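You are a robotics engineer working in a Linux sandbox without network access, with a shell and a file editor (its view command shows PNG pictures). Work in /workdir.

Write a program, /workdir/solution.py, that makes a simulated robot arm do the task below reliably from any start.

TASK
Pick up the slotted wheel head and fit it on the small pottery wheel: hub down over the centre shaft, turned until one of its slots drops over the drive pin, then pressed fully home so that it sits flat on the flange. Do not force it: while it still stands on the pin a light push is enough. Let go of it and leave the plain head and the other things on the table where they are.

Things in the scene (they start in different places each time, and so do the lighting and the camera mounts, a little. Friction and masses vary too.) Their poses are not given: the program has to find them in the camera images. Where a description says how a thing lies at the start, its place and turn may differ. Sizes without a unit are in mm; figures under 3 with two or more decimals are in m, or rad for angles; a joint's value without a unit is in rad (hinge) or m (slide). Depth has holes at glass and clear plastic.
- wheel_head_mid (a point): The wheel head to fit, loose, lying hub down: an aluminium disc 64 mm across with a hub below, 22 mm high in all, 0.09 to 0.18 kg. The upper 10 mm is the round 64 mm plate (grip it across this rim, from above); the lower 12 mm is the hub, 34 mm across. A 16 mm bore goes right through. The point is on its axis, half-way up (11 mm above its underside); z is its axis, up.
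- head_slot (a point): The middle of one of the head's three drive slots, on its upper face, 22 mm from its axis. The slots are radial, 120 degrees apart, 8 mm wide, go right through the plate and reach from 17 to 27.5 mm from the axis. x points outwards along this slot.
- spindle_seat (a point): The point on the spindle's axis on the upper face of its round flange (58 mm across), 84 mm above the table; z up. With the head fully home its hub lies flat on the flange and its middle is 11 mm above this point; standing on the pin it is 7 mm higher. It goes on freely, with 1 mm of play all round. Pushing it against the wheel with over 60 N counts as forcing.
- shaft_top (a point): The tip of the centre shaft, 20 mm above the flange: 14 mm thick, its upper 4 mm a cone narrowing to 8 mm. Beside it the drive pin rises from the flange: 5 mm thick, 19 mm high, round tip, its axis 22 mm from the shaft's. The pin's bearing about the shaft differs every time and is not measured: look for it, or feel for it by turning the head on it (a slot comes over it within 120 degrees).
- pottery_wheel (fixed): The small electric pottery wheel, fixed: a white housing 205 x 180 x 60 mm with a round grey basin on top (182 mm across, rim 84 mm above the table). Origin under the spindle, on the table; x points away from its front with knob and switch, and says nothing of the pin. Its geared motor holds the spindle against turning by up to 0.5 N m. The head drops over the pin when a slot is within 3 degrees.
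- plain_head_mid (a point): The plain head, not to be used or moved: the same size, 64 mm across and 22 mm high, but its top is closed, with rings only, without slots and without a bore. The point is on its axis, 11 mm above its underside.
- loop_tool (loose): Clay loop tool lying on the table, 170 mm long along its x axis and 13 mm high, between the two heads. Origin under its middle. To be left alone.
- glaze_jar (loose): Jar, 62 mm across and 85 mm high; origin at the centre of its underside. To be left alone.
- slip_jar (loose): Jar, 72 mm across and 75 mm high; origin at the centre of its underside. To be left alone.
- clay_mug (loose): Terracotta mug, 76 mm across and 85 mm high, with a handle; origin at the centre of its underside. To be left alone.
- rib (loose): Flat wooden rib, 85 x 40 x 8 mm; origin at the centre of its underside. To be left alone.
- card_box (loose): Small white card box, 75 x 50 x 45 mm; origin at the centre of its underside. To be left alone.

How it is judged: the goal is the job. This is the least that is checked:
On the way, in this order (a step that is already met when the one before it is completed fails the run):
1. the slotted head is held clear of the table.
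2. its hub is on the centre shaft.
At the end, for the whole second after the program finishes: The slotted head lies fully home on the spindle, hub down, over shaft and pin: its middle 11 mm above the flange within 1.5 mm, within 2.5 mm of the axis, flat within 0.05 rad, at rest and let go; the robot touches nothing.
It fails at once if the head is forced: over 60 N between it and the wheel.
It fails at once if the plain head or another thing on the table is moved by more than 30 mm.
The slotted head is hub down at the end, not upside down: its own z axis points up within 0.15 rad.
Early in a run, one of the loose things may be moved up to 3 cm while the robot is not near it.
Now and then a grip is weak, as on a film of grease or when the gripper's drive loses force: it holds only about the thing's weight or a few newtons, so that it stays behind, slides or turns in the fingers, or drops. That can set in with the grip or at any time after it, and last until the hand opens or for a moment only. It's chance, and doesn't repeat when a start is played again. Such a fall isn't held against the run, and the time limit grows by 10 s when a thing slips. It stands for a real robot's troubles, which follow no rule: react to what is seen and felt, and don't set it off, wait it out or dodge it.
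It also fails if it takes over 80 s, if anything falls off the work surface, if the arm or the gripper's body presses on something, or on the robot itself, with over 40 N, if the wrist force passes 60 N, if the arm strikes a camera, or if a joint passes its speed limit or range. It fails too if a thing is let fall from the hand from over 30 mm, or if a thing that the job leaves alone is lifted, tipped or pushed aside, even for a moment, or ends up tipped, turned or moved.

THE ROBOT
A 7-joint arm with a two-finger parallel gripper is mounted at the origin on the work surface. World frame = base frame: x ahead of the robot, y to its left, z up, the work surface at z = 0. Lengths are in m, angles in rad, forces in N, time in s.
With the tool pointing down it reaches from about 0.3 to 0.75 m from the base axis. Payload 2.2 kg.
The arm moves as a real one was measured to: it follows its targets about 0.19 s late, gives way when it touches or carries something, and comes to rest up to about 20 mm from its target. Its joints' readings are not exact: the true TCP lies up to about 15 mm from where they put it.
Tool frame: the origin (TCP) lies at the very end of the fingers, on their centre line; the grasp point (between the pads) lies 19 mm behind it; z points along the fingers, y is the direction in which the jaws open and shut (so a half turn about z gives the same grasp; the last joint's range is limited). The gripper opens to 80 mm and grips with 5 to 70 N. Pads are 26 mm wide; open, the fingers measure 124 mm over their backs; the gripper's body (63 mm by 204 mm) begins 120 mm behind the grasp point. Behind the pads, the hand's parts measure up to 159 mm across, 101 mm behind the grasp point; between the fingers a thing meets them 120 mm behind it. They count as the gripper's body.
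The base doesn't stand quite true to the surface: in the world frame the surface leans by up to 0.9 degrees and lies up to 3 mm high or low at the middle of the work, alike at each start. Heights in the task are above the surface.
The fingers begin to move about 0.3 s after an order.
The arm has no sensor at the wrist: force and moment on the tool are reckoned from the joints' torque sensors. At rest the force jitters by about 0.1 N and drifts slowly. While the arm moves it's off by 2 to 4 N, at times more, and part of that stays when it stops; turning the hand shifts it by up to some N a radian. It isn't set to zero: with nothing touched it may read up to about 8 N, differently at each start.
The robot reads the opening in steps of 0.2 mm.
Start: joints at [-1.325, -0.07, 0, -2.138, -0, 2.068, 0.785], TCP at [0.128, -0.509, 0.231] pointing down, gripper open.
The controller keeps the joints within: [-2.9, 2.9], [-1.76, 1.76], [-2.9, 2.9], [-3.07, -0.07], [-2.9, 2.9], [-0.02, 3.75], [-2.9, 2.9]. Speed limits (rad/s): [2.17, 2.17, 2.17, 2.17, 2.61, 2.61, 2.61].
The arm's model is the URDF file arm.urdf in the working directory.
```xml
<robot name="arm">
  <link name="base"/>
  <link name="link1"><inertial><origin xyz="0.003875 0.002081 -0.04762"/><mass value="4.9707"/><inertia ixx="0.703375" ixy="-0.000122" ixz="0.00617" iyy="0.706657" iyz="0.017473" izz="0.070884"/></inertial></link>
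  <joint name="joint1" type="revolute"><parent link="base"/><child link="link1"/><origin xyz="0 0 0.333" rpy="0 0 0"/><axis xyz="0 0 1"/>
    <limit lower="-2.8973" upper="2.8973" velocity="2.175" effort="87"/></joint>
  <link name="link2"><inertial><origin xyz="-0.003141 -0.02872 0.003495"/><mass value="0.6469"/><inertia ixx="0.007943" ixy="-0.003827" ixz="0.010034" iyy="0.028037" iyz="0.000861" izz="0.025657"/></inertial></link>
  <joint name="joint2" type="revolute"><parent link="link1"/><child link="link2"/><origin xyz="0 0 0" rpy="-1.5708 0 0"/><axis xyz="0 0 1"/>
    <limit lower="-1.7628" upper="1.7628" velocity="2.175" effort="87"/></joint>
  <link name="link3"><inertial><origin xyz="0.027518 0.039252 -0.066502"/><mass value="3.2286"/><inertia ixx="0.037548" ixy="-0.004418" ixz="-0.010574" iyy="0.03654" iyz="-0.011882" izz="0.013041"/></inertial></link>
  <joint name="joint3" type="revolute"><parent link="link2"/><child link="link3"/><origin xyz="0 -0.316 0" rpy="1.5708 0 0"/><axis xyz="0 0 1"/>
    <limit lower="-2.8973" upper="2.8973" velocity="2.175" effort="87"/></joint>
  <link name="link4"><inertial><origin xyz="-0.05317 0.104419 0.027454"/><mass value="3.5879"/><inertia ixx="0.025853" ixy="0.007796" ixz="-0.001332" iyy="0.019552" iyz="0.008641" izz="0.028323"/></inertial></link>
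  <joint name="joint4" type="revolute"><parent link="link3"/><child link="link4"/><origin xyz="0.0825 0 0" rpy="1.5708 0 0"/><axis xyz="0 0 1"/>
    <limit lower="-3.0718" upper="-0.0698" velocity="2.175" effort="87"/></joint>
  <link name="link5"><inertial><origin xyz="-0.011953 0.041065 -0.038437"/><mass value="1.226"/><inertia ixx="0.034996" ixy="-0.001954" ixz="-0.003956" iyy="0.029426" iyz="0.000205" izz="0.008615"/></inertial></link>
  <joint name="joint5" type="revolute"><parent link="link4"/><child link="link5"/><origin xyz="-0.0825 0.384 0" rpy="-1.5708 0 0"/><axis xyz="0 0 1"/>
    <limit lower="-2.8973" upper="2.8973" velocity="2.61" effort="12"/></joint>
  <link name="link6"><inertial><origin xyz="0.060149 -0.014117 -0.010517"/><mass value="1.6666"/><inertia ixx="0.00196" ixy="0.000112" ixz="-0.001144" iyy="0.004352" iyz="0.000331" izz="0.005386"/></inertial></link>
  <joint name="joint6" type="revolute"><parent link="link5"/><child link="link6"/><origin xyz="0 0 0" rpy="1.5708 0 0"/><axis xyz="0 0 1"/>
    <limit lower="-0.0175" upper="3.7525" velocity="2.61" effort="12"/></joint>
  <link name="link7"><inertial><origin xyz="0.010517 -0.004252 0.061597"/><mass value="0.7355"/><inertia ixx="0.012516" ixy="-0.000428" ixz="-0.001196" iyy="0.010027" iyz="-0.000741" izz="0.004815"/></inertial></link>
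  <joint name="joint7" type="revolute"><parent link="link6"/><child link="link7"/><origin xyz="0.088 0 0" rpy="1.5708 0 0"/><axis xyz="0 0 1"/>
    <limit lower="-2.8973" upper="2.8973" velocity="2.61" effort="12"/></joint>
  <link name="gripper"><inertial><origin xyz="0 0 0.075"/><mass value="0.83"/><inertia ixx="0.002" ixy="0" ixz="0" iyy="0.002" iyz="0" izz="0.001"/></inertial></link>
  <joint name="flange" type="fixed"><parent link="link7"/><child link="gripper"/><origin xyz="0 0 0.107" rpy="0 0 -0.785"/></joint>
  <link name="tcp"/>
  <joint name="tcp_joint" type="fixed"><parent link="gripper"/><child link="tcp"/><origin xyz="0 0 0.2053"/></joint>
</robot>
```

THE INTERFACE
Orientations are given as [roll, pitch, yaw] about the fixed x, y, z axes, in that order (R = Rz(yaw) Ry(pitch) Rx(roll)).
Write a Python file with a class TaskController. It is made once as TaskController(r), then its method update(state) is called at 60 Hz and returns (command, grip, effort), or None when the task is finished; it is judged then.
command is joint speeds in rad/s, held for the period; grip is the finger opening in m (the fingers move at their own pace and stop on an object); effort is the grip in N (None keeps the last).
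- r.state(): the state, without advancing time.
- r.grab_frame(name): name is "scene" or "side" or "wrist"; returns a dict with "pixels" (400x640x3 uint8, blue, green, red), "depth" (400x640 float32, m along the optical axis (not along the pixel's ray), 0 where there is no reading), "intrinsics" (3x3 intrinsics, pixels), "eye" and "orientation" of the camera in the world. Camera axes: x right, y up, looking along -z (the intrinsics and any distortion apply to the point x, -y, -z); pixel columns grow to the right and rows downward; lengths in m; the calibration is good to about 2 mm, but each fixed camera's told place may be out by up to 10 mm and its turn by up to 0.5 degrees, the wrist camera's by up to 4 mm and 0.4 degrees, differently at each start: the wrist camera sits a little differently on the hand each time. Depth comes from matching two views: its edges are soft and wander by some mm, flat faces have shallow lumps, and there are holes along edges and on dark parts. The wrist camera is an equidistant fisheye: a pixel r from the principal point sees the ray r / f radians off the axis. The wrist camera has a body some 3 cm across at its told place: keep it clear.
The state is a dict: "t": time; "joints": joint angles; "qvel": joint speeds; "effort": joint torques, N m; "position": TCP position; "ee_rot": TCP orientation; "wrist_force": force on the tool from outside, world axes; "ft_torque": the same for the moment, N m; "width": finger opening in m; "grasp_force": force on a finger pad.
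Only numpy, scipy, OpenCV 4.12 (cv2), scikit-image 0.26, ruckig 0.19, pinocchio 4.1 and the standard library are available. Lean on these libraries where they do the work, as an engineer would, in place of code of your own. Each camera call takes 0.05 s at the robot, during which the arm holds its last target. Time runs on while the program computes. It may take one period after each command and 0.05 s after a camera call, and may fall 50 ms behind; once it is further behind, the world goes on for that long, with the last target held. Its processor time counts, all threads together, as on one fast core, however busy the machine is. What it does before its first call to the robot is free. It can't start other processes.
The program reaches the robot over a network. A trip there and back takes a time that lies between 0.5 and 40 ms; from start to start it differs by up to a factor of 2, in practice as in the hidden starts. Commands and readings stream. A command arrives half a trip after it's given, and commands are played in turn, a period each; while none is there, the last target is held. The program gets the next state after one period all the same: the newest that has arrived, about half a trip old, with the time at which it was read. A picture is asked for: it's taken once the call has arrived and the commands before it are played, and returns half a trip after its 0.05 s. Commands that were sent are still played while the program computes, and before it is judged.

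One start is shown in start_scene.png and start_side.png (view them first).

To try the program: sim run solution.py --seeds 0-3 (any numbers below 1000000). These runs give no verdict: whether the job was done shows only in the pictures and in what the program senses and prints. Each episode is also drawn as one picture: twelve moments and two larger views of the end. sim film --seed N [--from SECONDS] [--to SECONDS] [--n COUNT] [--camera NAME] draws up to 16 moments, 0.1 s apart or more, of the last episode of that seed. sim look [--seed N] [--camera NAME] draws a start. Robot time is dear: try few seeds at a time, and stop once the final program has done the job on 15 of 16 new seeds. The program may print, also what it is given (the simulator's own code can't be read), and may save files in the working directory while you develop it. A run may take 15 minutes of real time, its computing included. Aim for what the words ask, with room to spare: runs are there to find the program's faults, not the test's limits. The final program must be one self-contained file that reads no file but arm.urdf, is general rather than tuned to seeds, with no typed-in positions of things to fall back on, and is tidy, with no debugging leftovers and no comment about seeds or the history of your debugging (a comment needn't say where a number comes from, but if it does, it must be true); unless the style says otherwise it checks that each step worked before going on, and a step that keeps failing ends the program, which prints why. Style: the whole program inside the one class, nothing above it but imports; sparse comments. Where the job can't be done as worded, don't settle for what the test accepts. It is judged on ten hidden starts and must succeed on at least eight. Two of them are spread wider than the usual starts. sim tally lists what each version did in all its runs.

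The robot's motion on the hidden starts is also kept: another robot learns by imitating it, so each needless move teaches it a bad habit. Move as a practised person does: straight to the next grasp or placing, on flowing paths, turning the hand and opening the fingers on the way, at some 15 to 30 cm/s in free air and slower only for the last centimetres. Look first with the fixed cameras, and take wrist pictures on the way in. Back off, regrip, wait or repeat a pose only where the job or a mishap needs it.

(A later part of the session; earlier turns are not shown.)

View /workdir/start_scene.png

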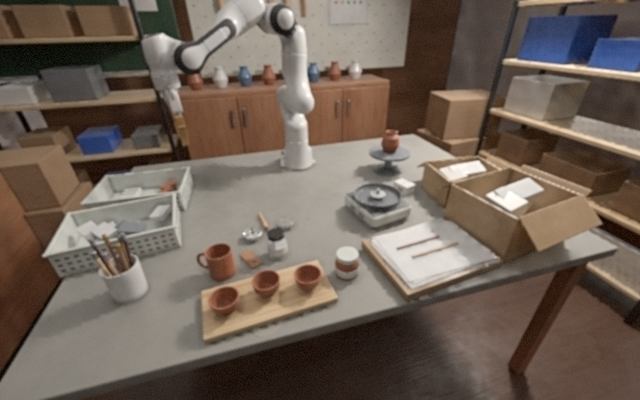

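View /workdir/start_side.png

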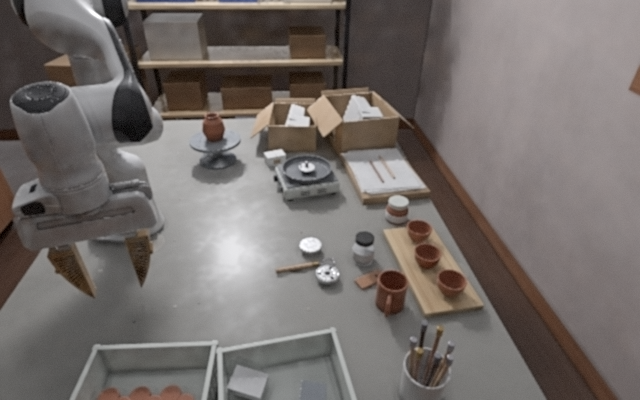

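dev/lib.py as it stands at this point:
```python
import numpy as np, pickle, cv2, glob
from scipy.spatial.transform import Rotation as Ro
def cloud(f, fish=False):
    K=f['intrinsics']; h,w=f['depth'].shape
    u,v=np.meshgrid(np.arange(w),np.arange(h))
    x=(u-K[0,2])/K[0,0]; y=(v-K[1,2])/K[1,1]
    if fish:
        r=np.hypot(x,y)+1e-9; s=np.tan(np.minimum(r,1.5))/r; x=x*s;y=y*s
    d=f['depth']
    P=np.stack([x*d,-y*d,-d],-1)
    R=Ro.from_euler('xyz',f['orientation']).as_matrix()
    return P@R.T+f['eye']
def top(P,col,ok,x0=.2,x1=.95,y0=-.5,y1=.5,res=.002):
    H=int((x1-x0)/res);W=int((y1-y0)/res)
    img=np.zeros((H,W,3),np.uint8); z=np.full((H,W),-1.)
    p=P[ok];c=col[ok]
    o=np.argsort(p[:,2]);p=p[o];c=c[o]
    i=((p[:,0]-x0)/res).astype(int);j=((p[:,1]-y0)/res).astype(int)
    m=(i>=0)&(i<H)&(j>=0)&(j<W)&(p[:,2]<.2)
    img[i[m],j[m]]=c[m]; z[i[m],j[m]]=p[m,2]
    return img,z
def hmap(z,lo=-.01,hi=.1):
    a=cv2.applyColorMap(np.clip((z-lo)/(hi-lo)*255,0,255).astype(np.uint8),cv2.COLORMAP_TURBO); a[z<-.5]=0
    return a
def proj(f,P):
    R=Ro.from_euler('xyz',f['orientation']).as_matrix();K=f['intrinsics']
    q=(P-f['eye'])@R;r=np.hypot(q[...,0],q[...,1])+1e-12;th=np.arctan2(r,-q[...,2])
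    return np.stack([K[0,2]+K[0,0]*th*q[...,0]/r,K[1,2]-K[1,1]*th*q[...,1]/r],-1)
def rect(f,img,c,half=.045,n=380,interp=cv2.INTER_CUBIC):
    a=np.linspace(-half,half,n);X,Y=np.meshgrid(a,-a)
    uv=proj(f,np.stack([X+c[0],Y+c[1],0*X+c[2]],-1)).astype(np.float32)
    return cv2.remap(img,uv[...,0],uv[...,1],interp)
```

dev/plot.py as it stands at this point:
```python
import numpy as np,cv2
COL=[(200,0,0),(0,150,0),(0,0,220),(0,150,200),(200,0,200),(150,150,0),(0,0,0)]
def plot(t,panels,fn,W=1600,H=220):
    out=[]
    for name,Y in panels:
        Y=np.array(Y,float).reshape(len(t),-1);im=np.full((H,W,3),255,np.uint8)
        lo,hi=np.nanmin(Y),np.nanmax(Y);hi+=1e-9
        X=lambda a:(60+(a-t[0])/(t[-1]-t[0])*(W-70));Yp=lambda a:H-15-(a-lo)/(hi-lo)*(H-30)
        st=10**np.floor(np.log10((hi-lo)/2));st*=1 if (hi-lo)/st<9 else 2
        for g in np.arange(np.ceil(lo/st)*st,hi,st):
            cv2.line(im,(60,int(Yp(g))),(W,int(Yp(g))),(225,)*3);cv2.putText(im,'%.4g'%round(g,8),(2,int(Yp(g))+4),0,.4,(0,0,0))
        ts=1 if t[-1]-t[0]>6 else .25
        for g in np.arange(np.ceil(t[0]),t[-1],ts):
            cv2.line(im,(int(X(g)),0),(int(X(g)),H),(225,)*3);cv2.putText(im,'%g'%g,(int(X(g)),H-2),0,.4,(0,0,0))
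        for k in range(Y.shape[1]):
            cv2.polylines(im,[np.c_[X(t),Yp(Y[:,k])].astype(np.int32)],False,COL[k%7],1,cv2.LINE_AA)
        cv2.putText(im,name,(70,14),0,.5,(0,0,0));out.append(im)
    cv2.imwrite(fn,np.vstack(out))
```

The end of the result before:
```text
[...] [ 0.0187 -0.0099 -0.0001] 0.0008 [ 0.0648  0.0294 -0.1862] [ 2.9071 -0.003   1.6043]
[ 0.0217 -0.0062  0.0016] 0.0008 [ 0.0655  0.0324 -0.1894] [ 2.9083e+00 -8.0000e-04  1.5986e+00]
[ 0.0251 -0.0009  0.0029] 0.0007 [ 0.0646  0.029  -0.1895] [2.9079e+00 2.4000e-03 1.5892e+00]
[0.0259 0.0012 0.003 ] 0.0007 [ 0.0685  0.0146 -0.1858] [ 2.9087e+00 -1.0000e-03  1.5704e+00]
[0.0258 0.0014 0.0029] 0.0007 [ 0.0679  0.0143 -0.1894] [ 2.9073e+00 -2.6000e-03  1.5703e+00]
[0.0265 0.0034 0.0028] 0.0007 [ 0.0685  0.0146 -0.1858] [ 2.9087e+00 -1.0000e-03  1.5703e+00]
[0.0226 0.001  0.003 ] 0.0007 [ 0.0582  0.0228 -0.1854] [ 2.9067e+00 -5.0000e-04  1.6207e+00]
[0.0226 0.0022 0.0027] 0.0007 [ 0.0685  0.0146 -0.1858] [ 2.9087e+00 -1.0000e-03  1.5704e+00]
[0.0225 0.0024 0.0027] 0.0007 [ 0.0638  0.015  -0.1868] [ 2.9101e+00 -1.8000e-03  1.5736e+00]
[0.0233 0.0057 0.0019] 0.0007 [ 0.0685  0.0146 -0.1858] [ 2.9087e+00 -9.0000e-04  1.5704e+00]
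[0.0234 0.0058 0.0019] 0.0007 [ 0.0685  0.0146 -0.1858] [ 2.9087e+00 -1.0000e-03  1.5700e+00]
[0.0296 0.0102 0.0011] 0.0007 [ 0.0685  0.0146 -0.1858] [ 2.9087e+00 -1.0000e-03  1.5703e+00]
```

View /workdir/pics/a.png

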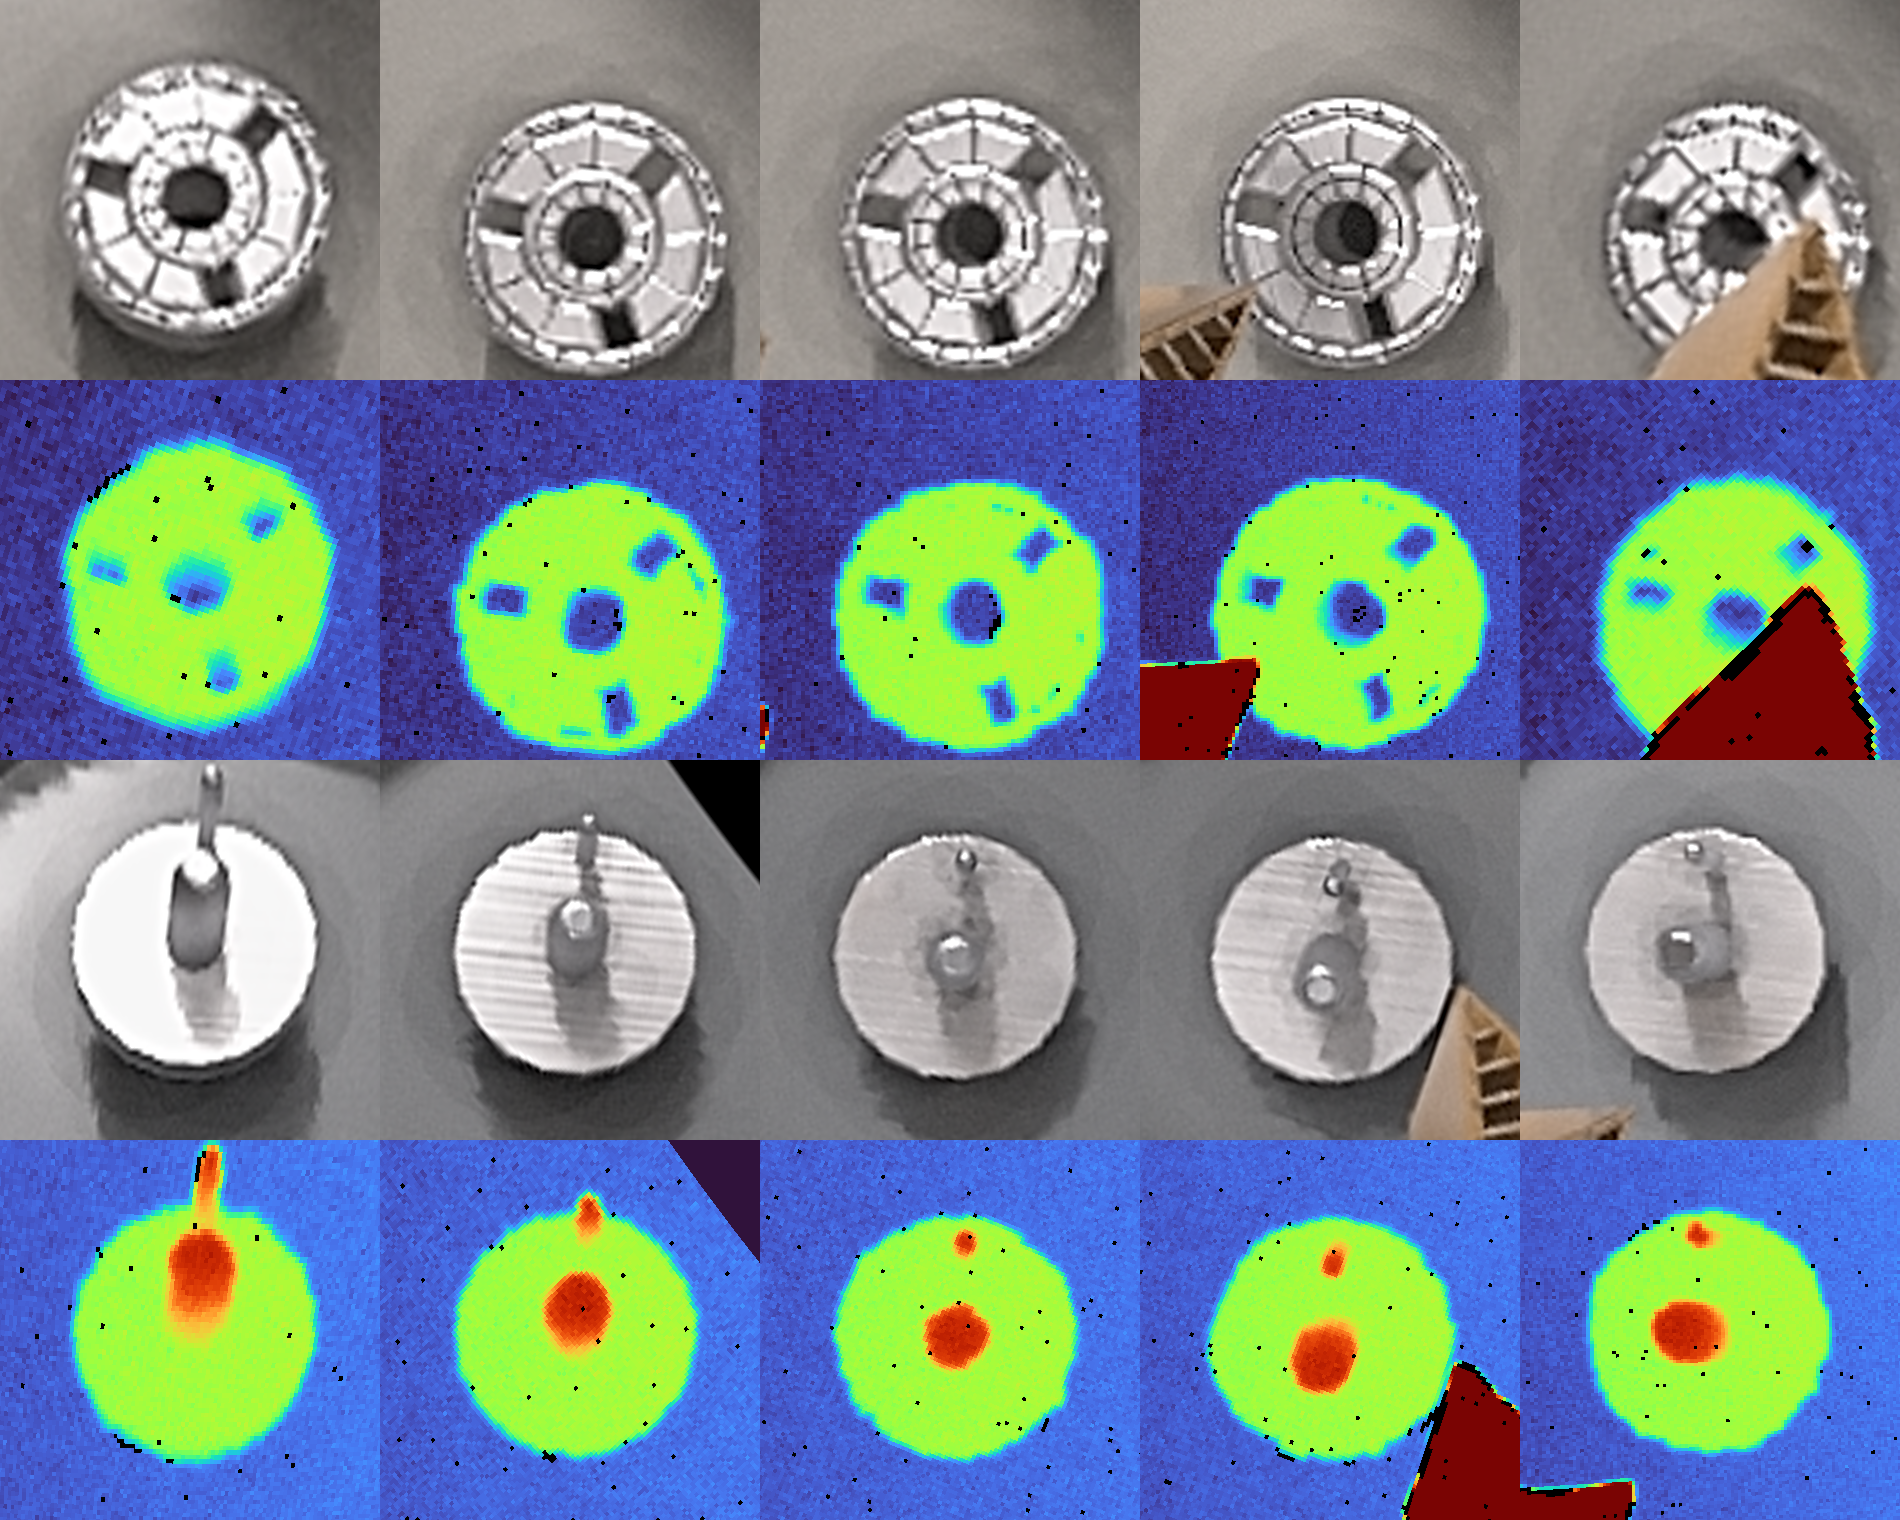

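```bash
cd /workdir; cat > dev/id.py <<'E'
from lib import *; from plot import plot
import pinocchio as pin
L,F=pickle.load(open('data/ex0.pkl','rb'))
g=lambda k:np.array([l[k] for l in L]);t=g('t');q=g('joints');qt=g('qt');v=g('qvel');tau=g('effort')
m=pin.buildModelFromUrdf('arm.urdf');d=m.createData();fid=m.getFrameId('tcp')
G=np.array([pin.computeGeneralizedGravity(m,d,a).copy() for a in q])
k=t>11.5
plot(t[k],[('j%d: q,qt'%(j+1),np.c_[q[k,j],qt[k,j]]) for j in range(7)],'pics/a.png',H=200)
plot(t,[('j%d: tau-G'%(j+1),np.c_[(tau-G)[:,j]]) for j in range(7)],'pics/b.png',H=200)
E
python dev/id.py
```

View /workdir/pics/a.png

View /workdir/pics/b.png

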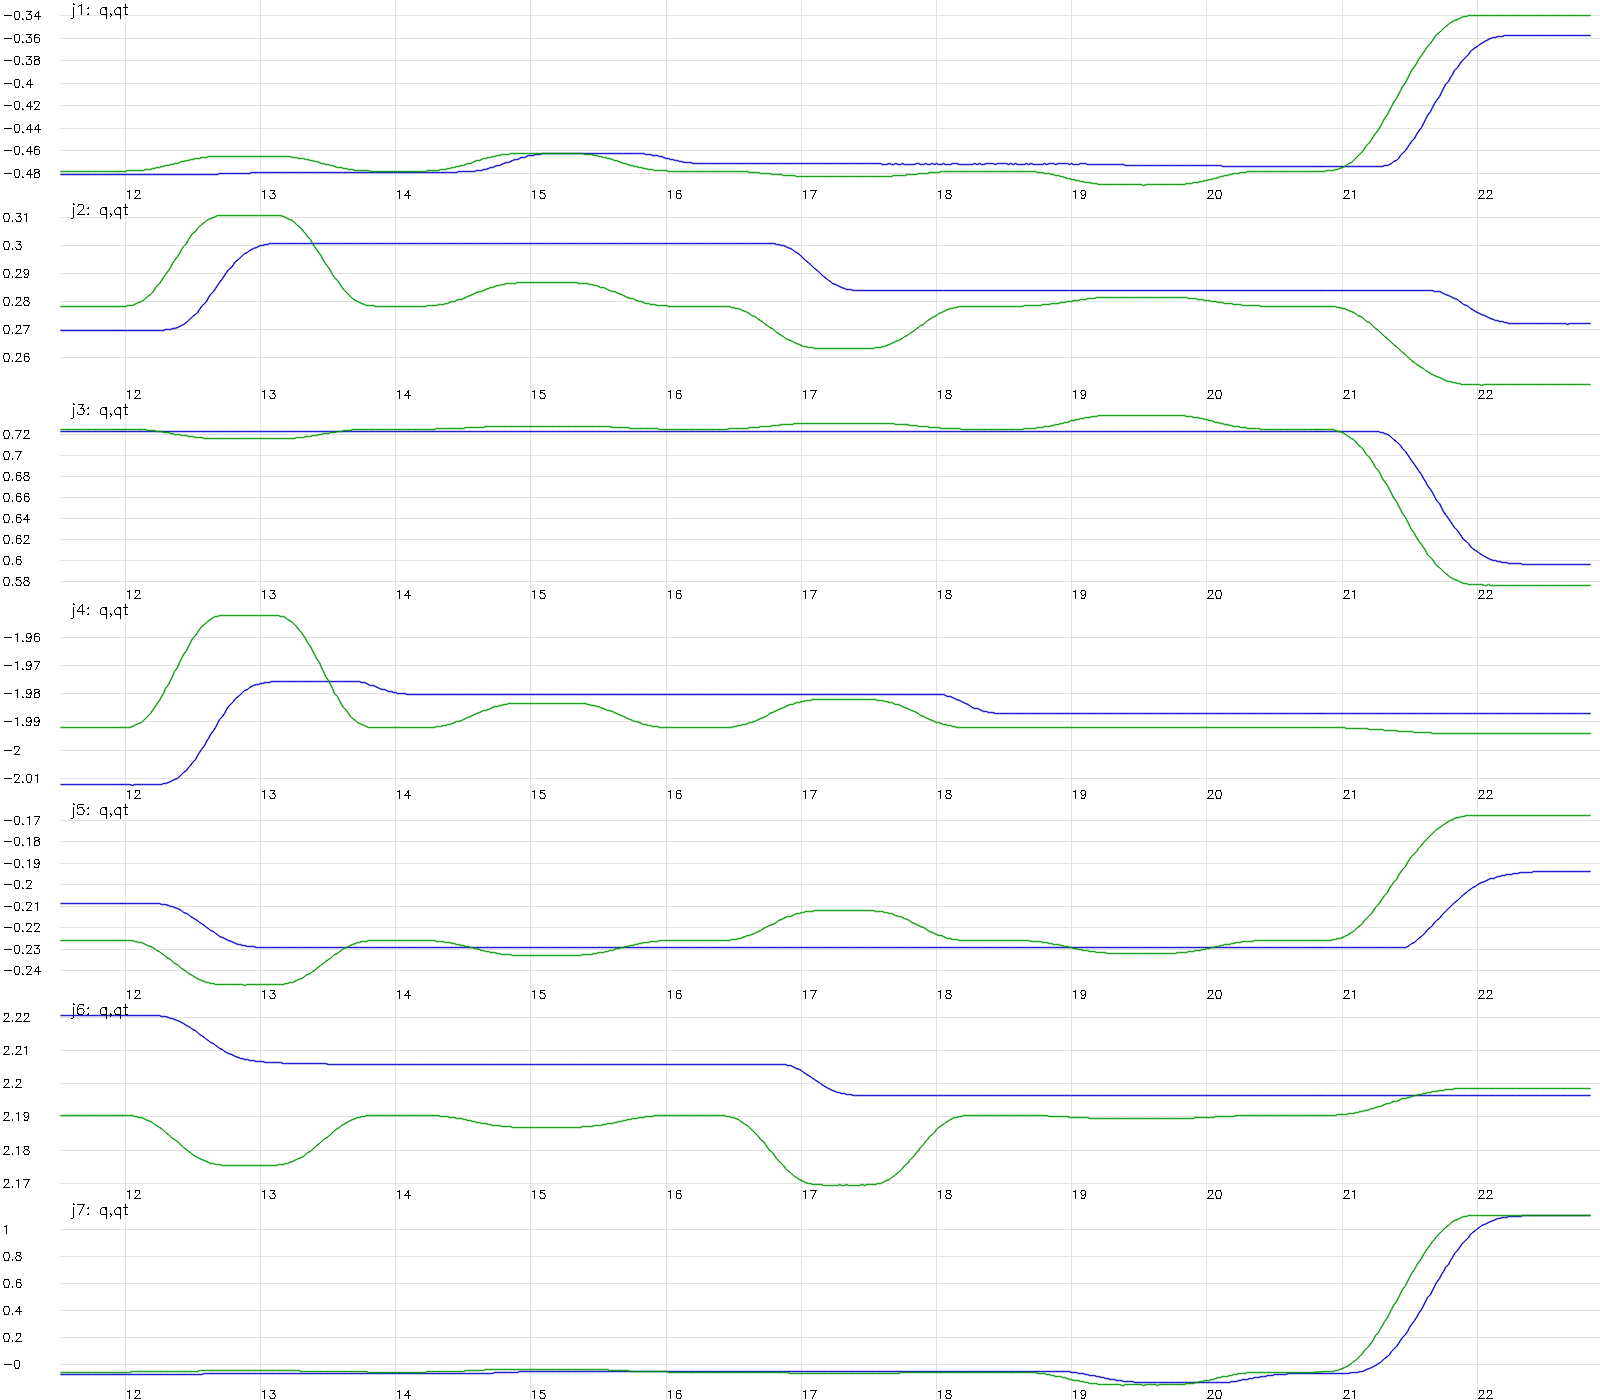

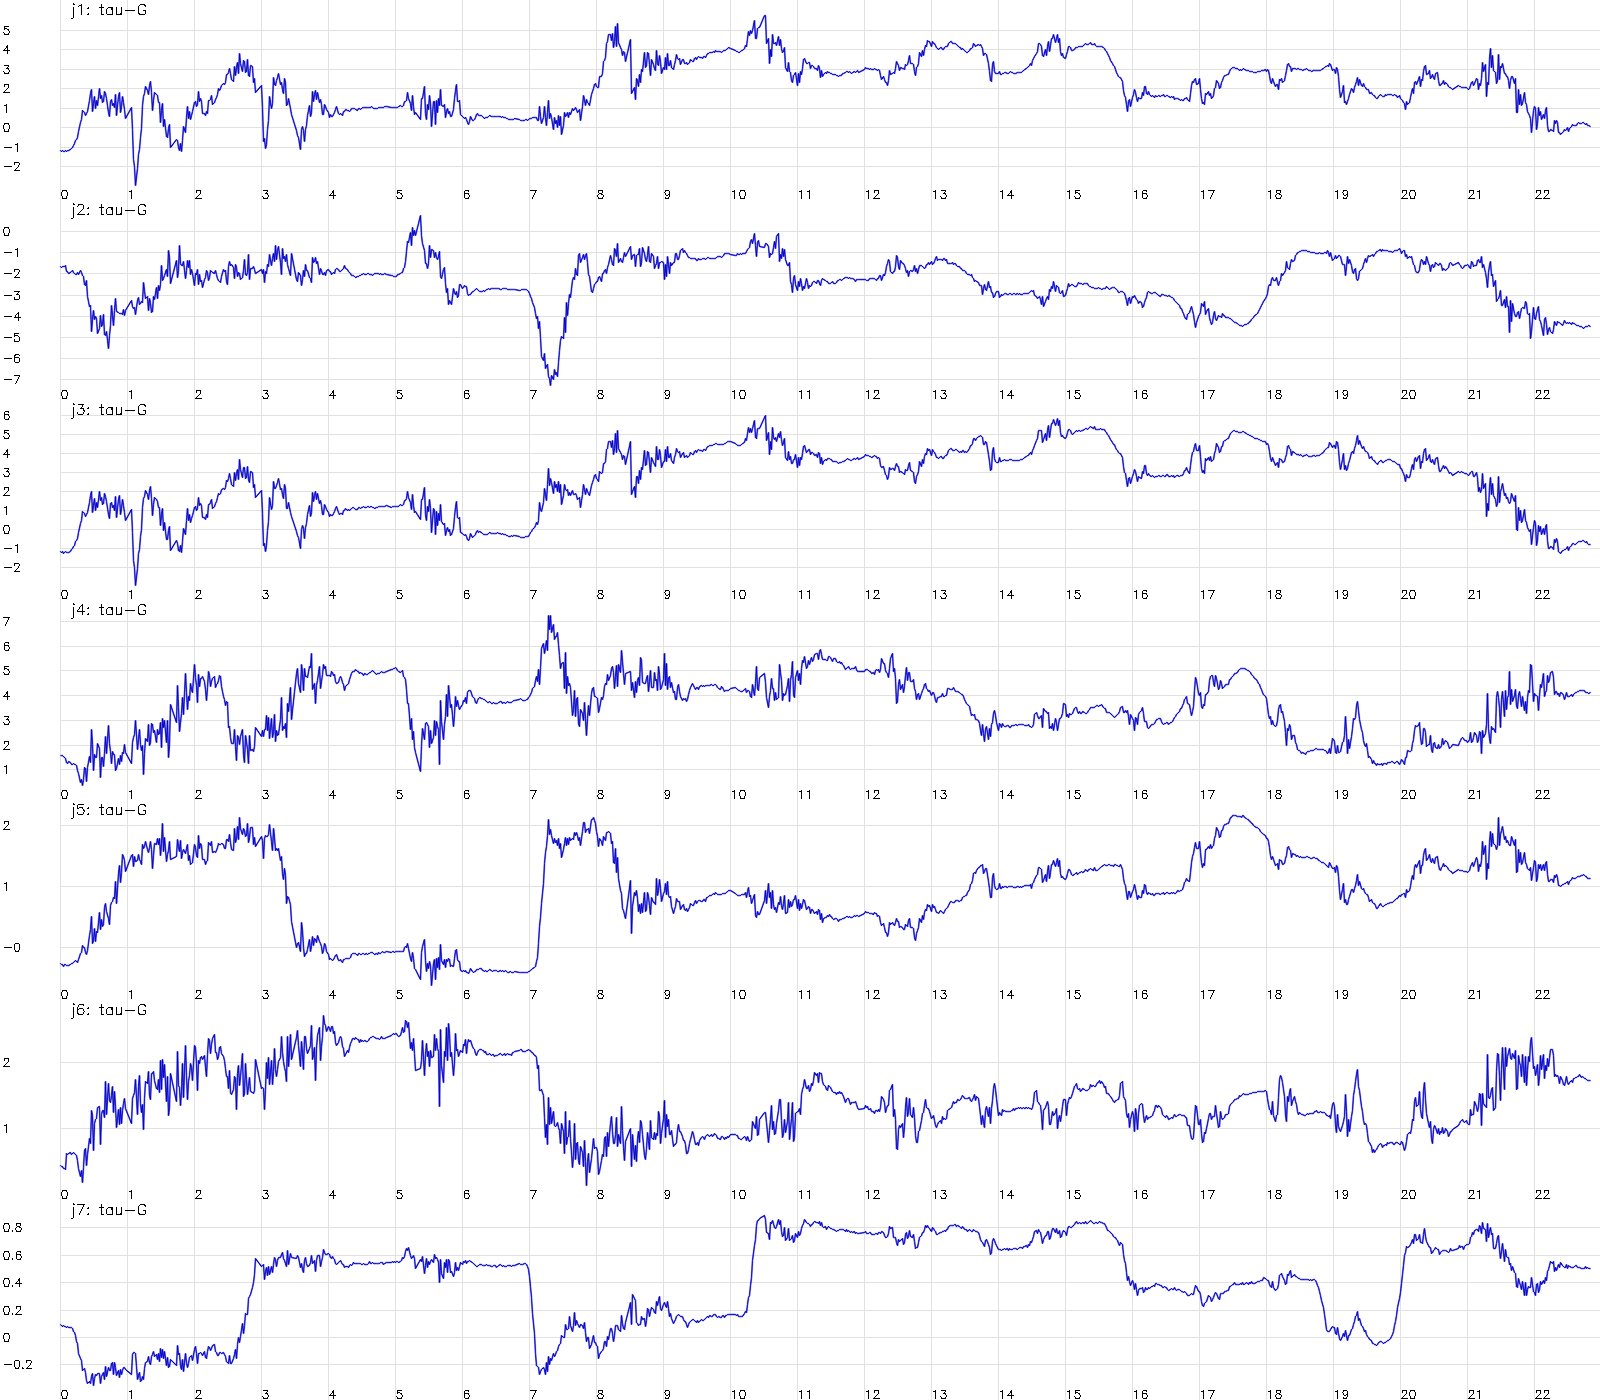

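```bash
cd /workdir; cat > dev/id.py <<'E'
from lib import *; from plot import plot
import pinocchio as pin
np.set_printoptions(precision=3,suppress=True,linewidth=150)
L,F=pickle.load(open('data/ex0.pkl','rb'))
g=lambda k:np.array([l[k] for l in L]);t=g('t');q=g('joints');qt=g('qt');v=g('qvel');tau=g('effort')
m=pin.buildModelFromUrdf('arm.urdf');d=m.createData();fid=m.getFrameId('tcp')
G=np.array([pin.nonLinearEffects(m,d,a,b).copy() for a,b in zip(q,v)])
J=np.array([pin.computeFrameJacobian(m,d,a,fid,pin.LOCAL_WORLD_ALIGNED).copy() for a in q])
W=np.c_[g('wrist_force'),g('ft_torque')]
y=tau-G+np.einsum('nij,ni->nj',J,W)
best=None
for fr in('gripper','tcp'):
  Jf=np.array([pin.computeFrameJacobian(m,d,a,m.getFrameId(fr),pin.LOCAL_WORLD_ALIGNED).copy() for a in q])
  for dl in(0,.017,.033,.05,.067,.083,.1,.12):
    qd=np.stack([np.interp(t-dl,t,qt[:,j]) for j in range(7)],1);e=qd-q
    A=[]
    for x in(e,-v):
        for j in range(7):a=np.zeros_like(e);a[:,j]=x[:,j];A.append(a)
        for s in(slice(0,3),slice(3,6)):A.append(np.einsum('nij,nik,nk->nj',Jf[:,s],Jf[:,s],x))
    for j in range(7):a=np.zeros_like(e);a[:,j]=1;A.append(a)
    A=np.stack(A,-1).reshape(-1,len(A));c=np.linalg.lstsq(A,y.ravel(),rcond=None)[0];r=(y.ravel()-A@c).reshape(-1,7)
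    print(fr,dl,r.std())
    if best is None or r.std()<best[0]:best=(r.std(),fr,dl,c,r)
print(best[:3]);c=best[3];print(c[:9],c[9:18],c[18:],sep='\n')
plot(t,[('j%d'%(j+1),np.c_[y[:,j],(y-best[4])[:,j],np.clip(v[:,j]*20,-.3,.3)]) for j in range(7)],'pics/b.png',H=200)
E
python dev/id.py
```

View /workdir/pics/b.png

```text
gripper 0 0.40350864698357786
gripper 0.017 0.38150680204347986
gripper 0.033 0.35838242256631997
gripper 0.05 0.33175448628888515
gripper 0.067 0.3052657572484895
gripper 0.083 0.28577994658787265
gripper 0.1 0.2789754794419234
gripper 0.12 0.29305634328979485
tcp 0 0.39813518563829564
tcp 0.017 0.3781775871562965
tcp 0.033 0.3585632264333952
tcp 0.05 0.33825007592248063
tcp 0.067 0.3212968015685787
tcp 0.083 0.3120394682197397
tcp 0.1 0.31227486238292324
tcp 0.12 0.32457826084181524
(np.float64(0.2789754794419234), 'gripper', 0.1)
[ 43.081  31.771  43.18   17.233  42.491  40.174   9.387 324.646  15.572]
[ 5.758  6.588  5.027  5.048  4.046  4.631  1.009 28.032  2.062]
[-0.246 -0.489 -0.338 -0.467 -0.744 -0.832  0.043]
```

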